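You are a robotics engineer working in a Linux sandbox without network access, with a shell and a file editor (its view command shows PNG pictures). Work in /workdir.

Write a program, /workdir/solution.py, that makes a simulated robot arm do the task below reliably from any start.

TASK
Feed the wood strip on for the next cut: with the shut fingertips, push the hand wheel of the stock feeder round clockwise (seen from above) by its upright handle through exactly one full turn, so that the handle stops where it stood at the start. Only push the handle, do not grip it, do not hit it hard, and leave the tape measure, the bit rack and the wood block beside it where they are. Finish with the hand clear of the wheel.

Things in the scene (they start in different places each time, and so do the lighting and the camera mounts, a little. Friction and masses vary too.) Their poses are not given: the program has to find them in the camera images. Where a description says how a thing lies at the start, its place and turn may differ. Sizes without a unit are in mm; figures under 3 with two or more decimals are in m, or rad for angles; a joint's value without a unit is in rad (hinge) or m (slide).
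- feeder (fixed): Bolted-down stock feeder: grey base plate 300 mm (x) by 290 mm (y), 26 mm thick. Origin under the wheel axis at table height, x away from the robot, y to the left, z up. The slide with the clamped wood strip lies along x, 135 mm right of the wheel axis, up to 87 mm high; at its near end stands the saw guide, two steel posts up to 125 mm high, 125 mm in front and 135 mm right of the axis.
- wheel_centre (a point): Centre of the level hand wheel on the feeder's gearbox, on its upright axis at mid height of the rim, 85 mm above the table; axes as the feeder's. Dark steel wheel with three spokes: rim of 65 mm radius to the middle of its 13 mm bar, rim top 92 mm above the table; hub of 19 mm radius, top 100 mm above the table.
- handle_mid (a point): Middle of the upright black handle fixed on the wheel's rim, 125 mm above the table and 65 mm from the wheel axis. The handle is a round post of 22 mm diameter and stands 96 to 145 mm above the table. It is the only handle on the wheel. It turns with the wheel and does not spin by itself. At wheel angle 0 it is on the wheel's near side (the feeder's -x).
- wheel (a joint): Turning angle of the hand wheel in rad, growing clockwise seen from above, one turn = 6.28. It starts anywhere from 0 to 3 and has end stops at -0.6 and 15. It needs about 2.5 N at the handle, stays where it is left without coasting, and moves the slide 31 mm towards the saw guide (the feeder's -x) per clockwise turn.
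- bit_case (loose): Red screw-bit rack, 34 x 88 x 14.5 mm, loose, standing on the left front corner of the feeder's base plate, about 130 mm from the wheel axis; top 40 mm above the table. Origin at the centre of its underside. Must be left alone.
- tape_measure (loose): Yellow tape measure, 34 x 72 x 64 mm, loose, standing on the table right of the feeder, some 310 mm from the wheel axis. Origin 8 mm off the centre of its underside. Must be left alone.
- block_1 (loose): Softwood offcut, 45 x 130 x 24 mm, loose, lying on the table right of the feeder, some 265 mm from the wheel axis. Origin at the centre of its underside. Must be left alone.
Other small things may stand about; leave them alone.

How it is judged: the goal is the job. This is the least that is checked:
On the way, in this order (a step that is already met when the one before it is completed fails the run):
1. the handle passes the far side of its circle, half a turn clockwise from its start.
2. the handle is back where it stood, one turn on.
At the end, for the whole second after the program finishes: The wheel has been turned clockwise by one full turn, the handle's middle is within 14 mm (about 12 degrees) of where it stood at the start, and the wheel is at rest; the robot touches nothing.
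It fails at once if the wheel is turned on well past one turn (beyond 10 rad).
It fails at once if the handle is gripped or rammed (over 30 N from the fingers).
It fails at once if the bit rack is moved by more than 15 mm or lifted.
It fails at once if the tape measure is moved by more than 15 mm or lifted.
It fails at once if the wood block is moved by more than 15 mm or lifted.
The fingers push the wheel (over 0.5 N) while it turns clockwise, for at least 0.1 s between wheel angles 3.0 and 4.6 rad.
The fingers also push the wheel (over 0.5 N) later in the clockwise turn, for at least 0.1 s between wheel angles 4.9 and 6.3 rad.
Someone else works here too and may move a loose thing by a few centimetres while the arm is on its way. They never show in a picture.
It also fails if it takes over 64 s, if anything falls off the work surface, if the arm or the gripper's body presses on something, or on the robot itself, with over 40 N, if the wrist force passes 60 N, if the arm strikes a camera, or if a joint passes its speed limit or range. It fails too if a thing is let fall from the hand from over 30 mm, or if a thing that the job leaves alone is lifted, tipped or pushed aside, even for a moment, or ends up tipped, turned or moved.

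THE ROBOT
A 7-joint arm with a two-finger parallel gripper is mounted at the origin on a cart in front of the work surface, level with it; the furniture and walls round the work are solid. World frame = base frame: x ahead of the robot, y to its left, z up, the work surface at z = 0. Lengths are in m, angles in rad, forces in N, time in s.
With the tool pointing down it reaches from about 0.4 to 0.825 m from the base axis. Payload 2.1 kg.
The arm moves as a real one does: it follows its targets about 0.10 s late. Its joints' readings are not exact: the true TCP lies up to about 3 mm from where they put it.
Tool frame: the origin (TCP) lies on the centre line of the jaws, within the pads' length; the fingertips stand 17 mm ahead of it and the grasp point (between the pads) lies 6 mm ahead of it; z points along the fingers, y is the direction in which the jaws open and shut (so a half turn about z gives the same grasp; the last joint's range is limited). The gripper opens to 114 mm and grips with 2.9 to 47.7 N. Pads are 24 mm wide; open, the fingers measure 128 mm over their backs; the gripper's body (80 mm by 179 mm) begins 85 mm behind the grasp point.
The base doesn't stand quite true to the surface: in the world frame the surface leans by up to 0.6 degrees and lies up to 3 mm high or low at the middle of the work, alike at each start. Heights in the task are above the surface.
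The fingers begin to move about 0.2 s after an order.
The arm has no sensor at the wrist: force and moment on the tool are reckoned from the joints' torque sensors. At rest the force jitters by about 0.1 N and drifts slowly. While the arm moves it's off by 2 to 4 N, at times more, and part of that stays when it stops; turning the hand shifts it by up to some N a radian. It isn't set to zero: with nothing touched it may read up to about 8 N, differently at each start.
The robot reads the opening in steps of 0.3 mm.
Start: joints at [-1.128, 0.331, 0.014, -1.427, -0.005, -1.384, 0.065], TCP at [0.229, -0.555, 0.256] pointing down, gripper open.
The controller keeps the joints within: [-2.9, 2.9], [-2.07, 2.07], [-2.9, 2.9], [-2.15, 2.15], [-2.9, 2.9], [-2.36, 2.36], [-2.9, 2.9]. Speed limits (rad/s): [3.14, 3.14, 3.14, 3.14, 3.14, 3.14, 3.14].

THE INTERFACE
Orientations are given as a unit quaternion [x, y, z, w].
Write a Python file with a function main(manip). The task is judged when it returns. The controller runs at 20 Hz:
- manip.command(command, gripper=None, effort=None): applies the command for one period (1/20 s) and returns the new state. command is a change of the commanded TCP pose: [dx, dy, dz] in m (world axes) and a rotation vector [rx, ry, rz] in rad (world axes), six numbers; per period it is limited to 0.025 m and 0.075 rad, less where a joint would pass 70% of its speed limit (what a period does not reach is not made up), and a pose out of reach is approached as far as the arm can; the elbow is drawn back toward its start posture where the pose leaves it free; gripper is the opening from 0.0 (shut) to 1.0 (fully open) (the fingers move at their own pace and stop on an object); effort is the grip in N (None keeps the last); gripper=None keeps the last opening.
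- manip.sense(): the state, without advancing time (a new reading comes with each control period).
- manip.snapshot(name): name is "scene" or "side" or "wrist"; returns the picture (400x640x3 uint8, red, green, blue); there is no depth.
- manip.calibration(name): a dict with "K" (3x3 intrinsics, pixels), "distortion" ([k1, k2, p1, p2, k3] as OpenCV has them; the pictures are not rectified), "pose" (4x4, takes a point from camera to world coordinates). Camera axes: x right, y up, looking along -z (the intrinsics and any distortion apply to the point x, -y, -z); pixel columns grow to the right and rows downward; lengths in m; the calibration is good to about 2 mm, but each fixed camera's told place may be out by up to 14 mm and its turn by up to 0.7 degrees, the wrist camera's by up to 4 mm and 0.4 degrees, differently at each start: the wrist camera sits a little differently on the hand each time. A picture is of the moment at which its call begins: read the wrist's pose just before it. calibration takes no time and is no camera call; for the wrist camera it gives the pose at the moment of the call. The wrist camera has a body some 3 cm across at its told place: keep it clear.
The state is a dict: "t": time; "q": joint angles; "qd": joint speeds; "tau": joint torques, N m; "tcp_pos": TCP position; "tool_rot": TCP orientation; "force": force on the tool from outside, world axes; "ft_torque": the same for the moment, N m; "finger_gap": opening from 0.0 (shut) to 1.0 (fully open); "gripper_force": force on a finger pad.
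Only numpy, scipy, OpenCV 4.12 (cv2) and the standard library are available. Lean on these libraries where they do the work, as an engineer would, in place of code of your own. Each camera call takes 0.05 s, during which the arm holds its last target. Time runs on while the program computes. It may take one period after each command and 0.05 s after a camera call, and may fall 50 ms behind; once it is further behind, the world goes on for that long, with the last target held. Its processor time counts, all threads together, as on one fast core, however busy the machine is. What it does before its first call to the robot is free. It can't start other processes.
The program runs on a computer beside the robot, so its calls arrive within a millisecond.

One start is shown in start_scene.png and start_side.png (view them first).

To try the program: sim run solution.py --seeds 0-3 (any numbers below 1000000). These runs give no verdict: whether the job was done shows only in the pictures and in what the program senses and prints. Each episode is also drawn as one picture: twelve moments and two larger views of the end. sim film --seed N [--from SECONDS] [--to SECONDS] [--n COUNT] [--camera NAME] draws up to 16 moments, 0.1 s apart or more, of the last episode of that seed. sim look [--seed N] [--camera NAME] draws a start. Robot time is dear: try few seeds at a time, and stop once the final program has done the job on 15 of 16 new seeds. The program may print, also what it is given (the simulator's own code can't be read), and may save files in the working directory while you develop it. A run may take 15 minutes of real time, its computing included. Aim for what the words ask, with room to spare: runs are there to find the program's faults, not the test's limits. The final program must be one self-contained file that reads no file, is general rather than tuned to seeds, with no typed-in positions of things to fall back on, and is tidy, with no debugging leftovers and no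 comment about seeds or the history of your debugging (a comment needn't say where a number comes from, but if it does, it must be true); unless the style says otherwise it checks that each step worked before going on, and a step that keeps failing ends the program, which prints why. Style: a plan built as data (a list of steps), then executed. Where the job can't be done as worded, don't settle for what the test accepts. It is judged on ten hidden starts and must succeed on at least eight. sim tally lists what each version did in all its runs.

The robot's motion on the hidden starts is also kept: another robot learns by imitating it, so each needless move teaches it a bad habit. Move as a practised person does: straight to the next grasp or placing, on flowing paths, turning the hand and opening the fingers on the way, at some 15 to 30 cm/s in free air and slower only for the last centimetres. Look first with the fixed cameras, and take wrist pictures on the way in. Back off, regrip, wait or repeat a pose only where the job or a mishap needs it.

View /workdir/start_scene.png

View /workdir/start_side.png

```bash
cd /workdir; ls -la; sim --help; sim run --help; sim look --help; sim film --help; python3 -V; nproc
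```

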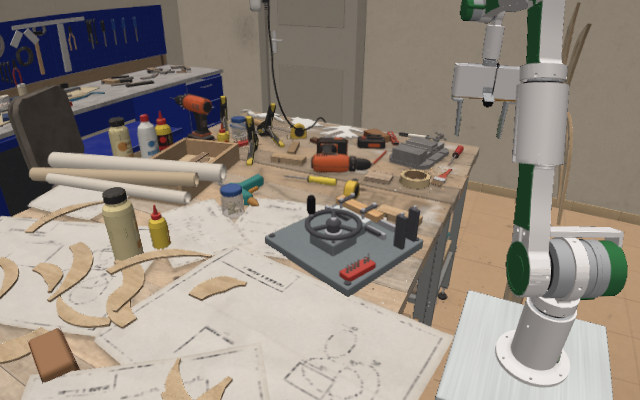

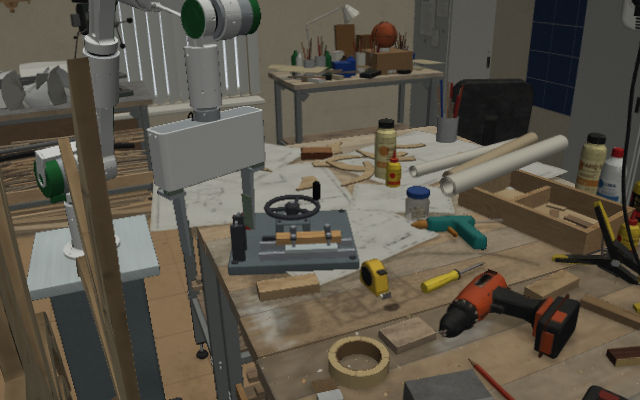

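```text
total 676
drwxr-xr-x  3 agent agent   4096 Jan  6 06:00 .
drwxr-xr-x 23 root  root    4096 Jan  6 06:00 ..
drwxr-xr-x  2 agent agent   4096 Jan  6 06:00 pics
-rw-r--r--  1 agent agent 331231 Jan  1  1970 start_scene.png
-rw-r--r--  1 agent agent 346624 Jan  1  1970 start_side.png
usage: sim [-h] {run,look,film,tally} ...

positional arguments:
  {run,look,film,tally}

options:
  -h, --help            show this help message and exit
usage: sim run [-h] [--seeds SEEDS] [--film] program

positional arguments:
  program

options:
  -h, --help     show this help message and exit
  --seeds SEEDS
  --film
usage: sim look [-h] [--seed SEED] [--camera CAMERA]

options:
  -h, --help       show this help message and exit
  --seed SEED
  --camera CAMERA
usage: sim film [-h] [--seed SEED] [--from START] [--to STOP] [--n N]
                [--camera CAMERA]

options:
  -h, --help       show this help message and exit
  --seed SEED
  --from START
  --to STOP
  --n N
  --camera CAMERA
Python 3.13.15
4
```

```bash
cd /workdir; mkdir -p d; cat > probe.py <<'E'
import numpy as np, cv2, pickle, os, time
def main(manip):
    s=manip.sense()
    out={'s':s}
    for n in ('scene','side','wrist'):
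        out[n]=(manip.snapshot(n),manip.calibration(n))
    k=len([f for f in os.listdir('/workdir/d') if f.startswith('p')])
    pickle.dump(out,open('/workdir/d/p_%d.pkl'%time.time_ns(),'wb'))
    np.set_printoptions(precision=4,suppress=True)
    print(s)
    for n in ('scene','side','wrist'): print(n,out[n][1])
E
sim run probe.py --seeds 0; ls d pics
```

```text
seed 0: ran (1.45 s)
  peaks (forces smoothed over 0.04 s; joint_speed as a share of its limit): {'wrist_N': 0.03, 'joint_speed': 0.0}
  printed:
    {'t': 0.0, 'q': array([-1.1283,  0.3348,  0.0174, -1.4273, -0.    , -1.3836,  0.0654]), 'qd': array([-0.0014, -0.0005, -0.0012,  0.0006,  0.0012,  0.0008,  0.    ]), 'tau': array([ -1.551 , -20.7852,  -2.2678,  14.0588,  -1.1883,  -0.013 ,
             0.1393]), 'tcp_pos': array([ 0.232 , -0.5536,  0.2527]), 'tool_rot': array([ 0.8317, -0.5552, -0.0003, -0.0035]), 'force': array([ 1.9965,  1.734 , -2.7702]), 'ft_torque': array([ 0.2755, -0.207 ,  0.0684]), 'gripper_force': 0.0, 'finger_gap': 1.0000176149374669}
    scene {'K': array([[422.5136,   0.    , 325.1738],
           [  0.    , 422.5136, 201.9834],
           [  0.    ,   0.    ,   1.    ]]), 'distortion': array([-0.1103,  0.    ,  0.    ,  0.    ,  0.    ]), 'pose': array([[-0.9067,  0.1876, -0.3777,  0.1206],
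           [-0.4212, -0.4486,  0.7882,  0.6392],
           [-0.0216,  0.8738,  0.4858,  0.6156],
           [ 0.    ,  0.    ,  0.    ,  1.    ]])}
    side {'K': array([[521.5423,   0.    , 320.0873],
           [  0.    , 521.5423, 193.1597],
           [  0.    ,   0.    ,   1.    ]]), 'distortion': array([-0.0858,  0.    ,  0.    ,  0.    ,  0.    ]), 'pose': array([[ 0.9114,  0.1783, -0.371 ,  0.0602],
           [-0.4104,  0.3245, -0.8522, -1.3187],
           [-0.0315,  0.9289,  0.3689,  0.579 ],
           [ 0.    ,  0.    ,  0.    ,  1.    ]])}
    wrist {'K': array([[361.9788,   0.    , 313.8283],
           [  0.    , 361.9788, 203.5169],
           [  0.    ,   0.    ,   1.    ]]), 'distortion': array([0.0268, 0.    , 0.    , 0.    , 0.    ]), 'pose': array([[-0.9236,  0.3744,  0.0822,  0.2552],
           [-0.3832, -0.8985, -0.2143, -0.6175],
           [-0.0063, -0.2294,  0.9733,  0.414 ],
           [ 0.    ,  0.    ,  0.    ,  1.    ]])}
1 run
d:
p_1799215295727041138.pkl

pics:
```

```bash
cd /workdir; sim run probe.py --seeds 1-7 | grep -A0 -E "^seed"; ls d pics; cat > v.py <<'E'
import pickle,glob,cv2,numpy as np
fs=sorted(glob.glob('d/p_*.pkl'))
for n in ('scene','side'):
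    ims=[pickle.load(open(f,'rb'))[n][0] for f in fs]
    cv2.imwrite(f'{n}.png',np.vstack([np.hstack(ims[i:i+2]) for i in range(0,8,2)])[...,::-1])
D=pickle.load(open(fs[0],'rb'))
cv2.imwrite('w.png',D['wrist'][0][...,::-1])
for f in fs:
    D=pickle.load(open(f,'rb')); print([D[n][1]['pose'][:3,3].round(3) for n in ('scene','side','wrist')])
E
python3 v.py
```

View /workdir/scene.png

View /workdir/side.png

View /workdir/w.png

```text
seed 1: ran (1.45 s)
--
seed 2: ran (1.45 s)
--
seed 3: ran (1.45 s)
--
seed 4: ran (1.45 s)
--
seed 5: ran (1.45 s)
--
seed 6: ran (1.45 s)
--
seed 7: ran (1.45 s)
d:
p_1799215295727041138.pkl
p_1799215329396097070.pkl
p_1799215329864741145.pkl
p_1799215330075017248.pkl
p_1799215330151320354.pkl
p_1799215336696133886.pkl
p_1799215337150465164.pkl
p_1799215337299910392.pkl

pics:
[array([0.121, 0.639, 0.616]), array([ 0.06 , -1.319,  0.579]), array([ 0.255, -0.617,  0.414])]
[array([0.113, 0.645, 0.616]), array([ 0.085, -1.315,  0.6  ]), array([ 0.255, -0.617,  0.414])]
[array([0.126, 0.659, 0.621]), array([ 0.06 , -1.314,  0.598]), array([ 0.255, -0.617,  0.414])]
[array([0.131, 0.668, 0.639]), array([ 0.068, -1.316,  0.605]), array([ 0.255, -0.617,  0.414])]
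[array([0.14 , 0.66 , 0.611]), array([ 0.078, -1.315,  0.603]), array([ 0.255, -0.617,  0.414])]
[array([0.14 , 0.674, 0.641]), array([ 0.06 , -1.317,  0.611]), array([ 0.255, -0.617,  0.414])]
[array([0.129, 0.672, 0.615]), array([ 0.086, -1.325,  0.592]), array([ 0.255, -0.617,  0.414])]
[array([0.105, 0.652, 0.609]), array([ 0.06 , -1.333,  0.577]), array([ 0.255, -0.617,  0.414])]
```

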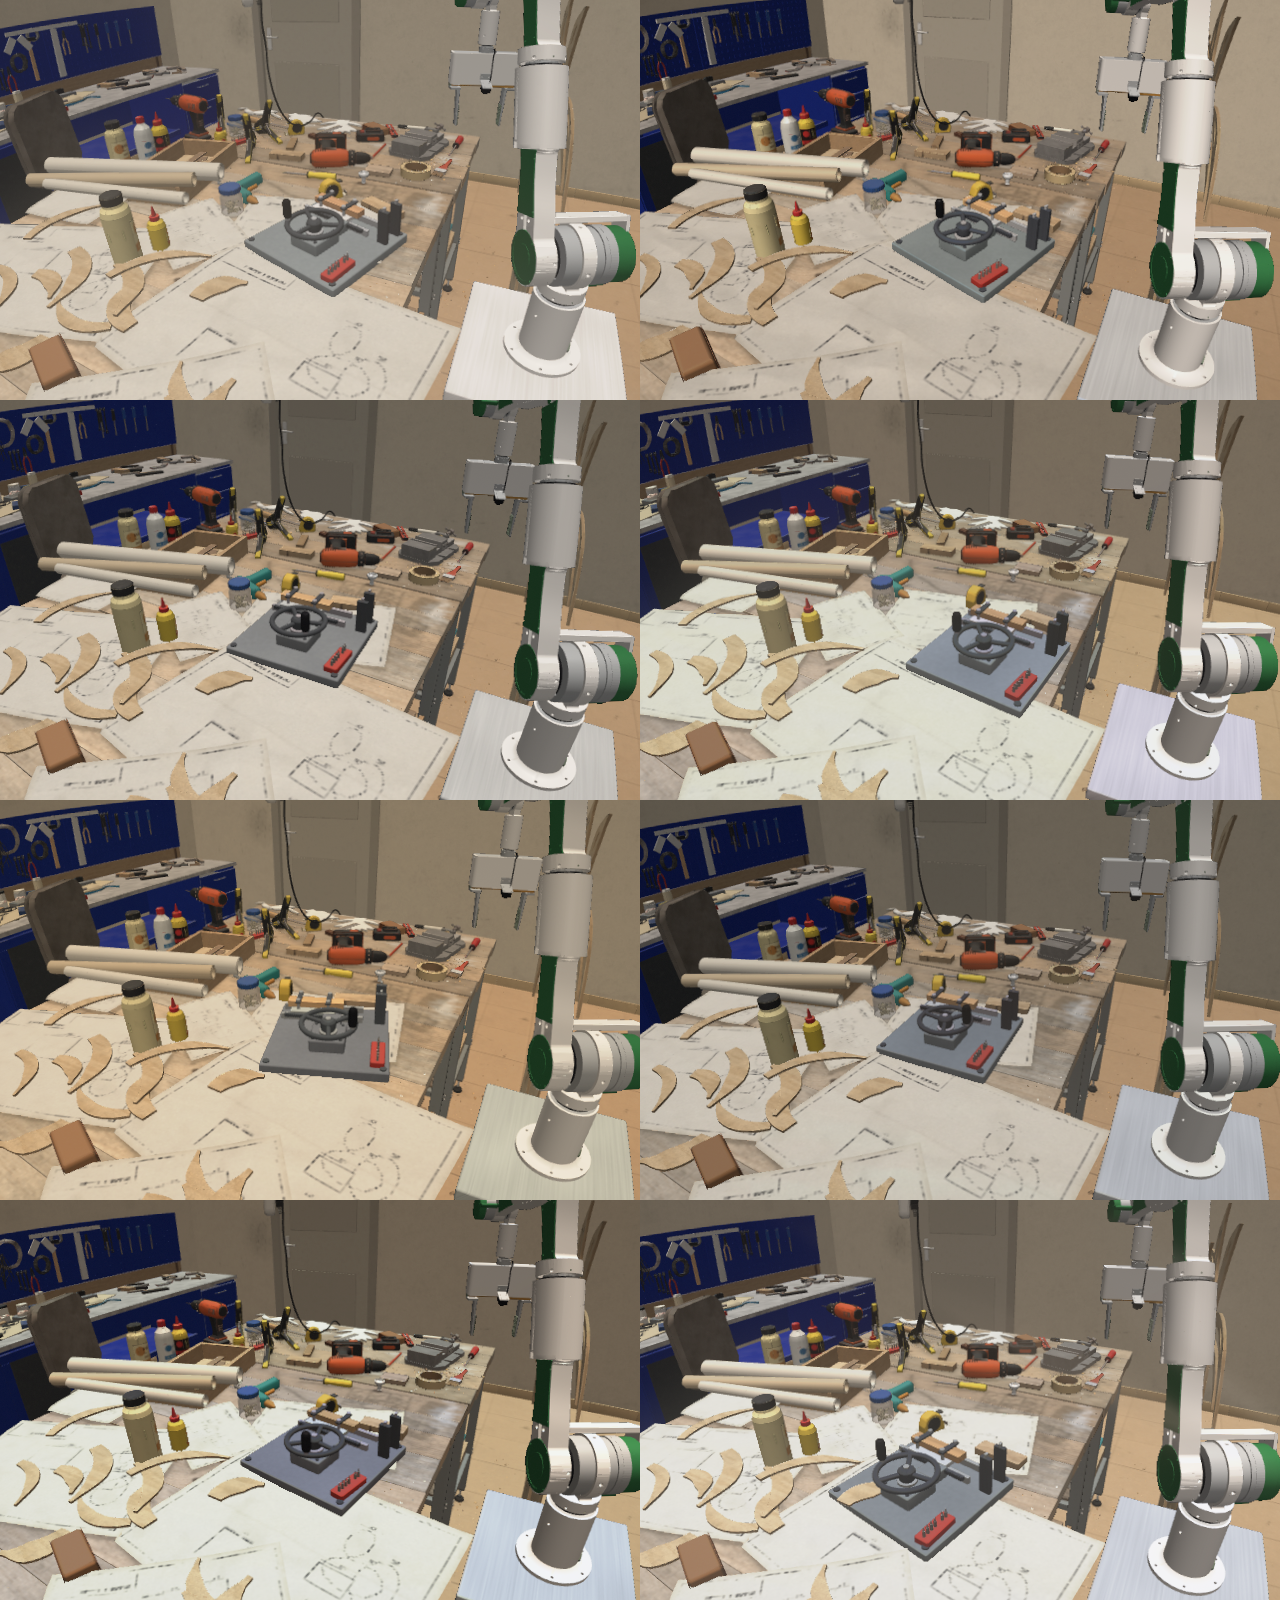

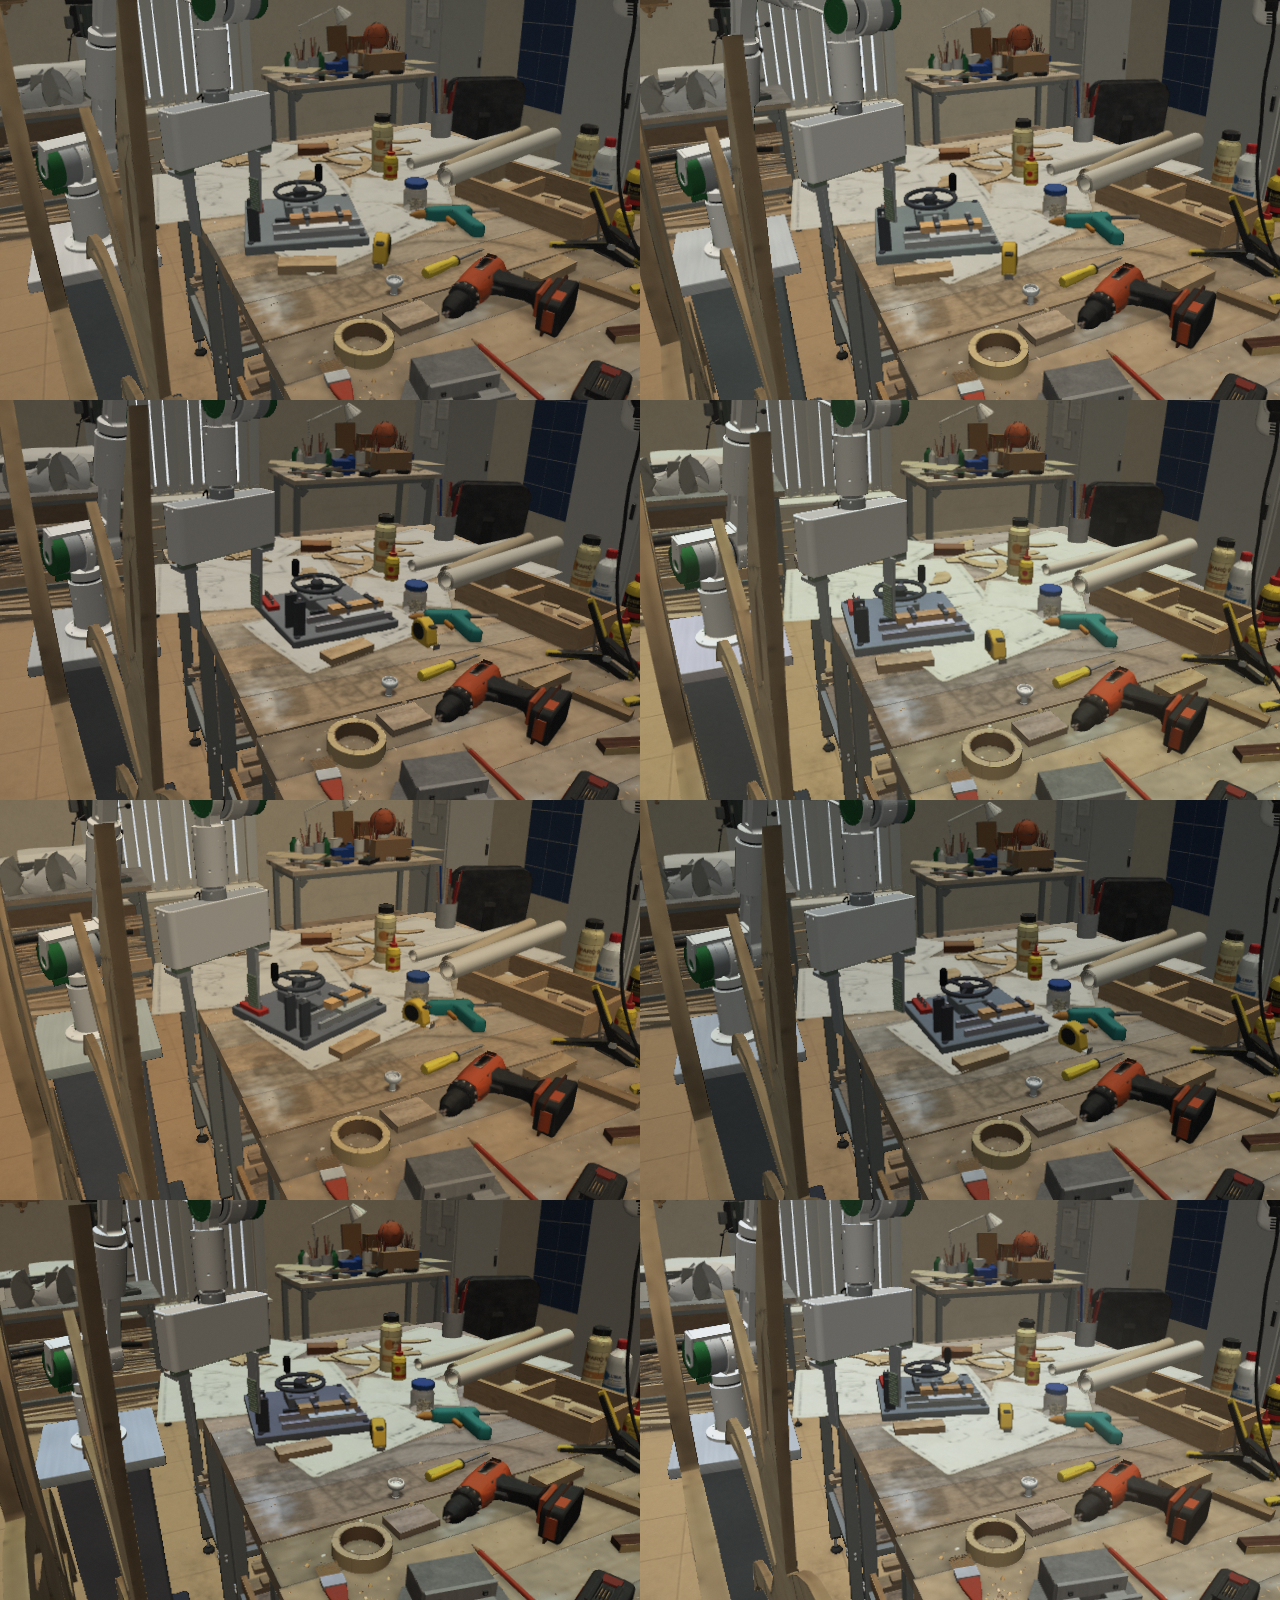

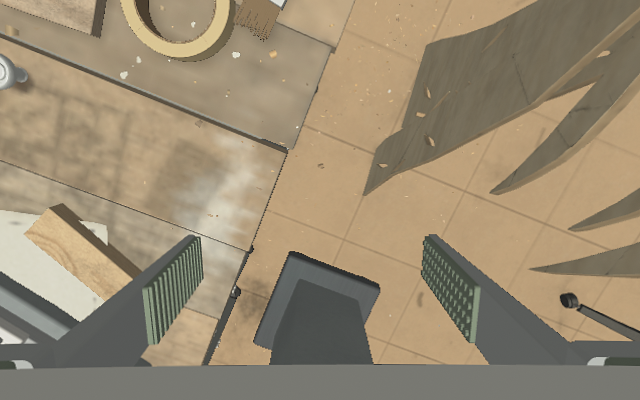

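```bash
cd /workdir; cat > v2.py <<'E'
import pickle,glob,cv2,numpy as np
from scipy.spatial.transform import Rotation as R
fs=sorted(glob.glob('d/p_*.pkl'))
def proj(c,P):
    T=c['pose'];p=(P-T[:3,3])@T[:3,:3];x=p[...,0]/-p[...,2];y=p[...,1]/p[...,2]
    f=1+c['distortion'][0]*(x*x+y*y);K=c['K']
    return np.stack([K[0,0]*x*f+K[0,2],K[1,1]*y*f+K[1,2]],-1)
X,Y=np.meshgrid(np.arange(.3,.85,.0015),np.arange(.25,-.35,-.0015))
P=np.stack([X,Y,X*0+.085],-1)
o=[]
for f in fs:
    D=pickle.load(open(f,'rb'))
    for n in('scene','side'):
        uv=proj(D[n][1],P).astype('f4');o.append(cv2.remap(D[n][0],uv,None,cv2.INTER_CUBIC))
cv2.imwrite('t.png',np.vstack([np.hstack(o[i:i+4]) for i in range(0,16,4)])[...,::-1])
s=D['s'];Rt=R.from_quat(s['tool_rot']).as_matrix();T=D['wrist'][1]['pose']
print(Rt.T@(T[:3,3]-s['tcp_pos']),Rt.T@T[:3,:3],Rt)
E
python3 v2.py
```

View /workdir/t.png

```text
[ 0.0671531   0.00226018 -0.16154247] [[-1.97400755e-04  9.74326127e-01  2.25141198e-01]
 [ 9.99999567e-01 -1.23127059e-05  9.30070833e-04]
 [ 9.08964410e-04  2.25141284e-01 -9.74325703e-01]] [[ 0.38344544 -0.92355759  0.00331179]
 [-0.92355304 -0.38342152  0.00614214]
 [-0.00440281 -0.00541379 -0.99997565]]
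```

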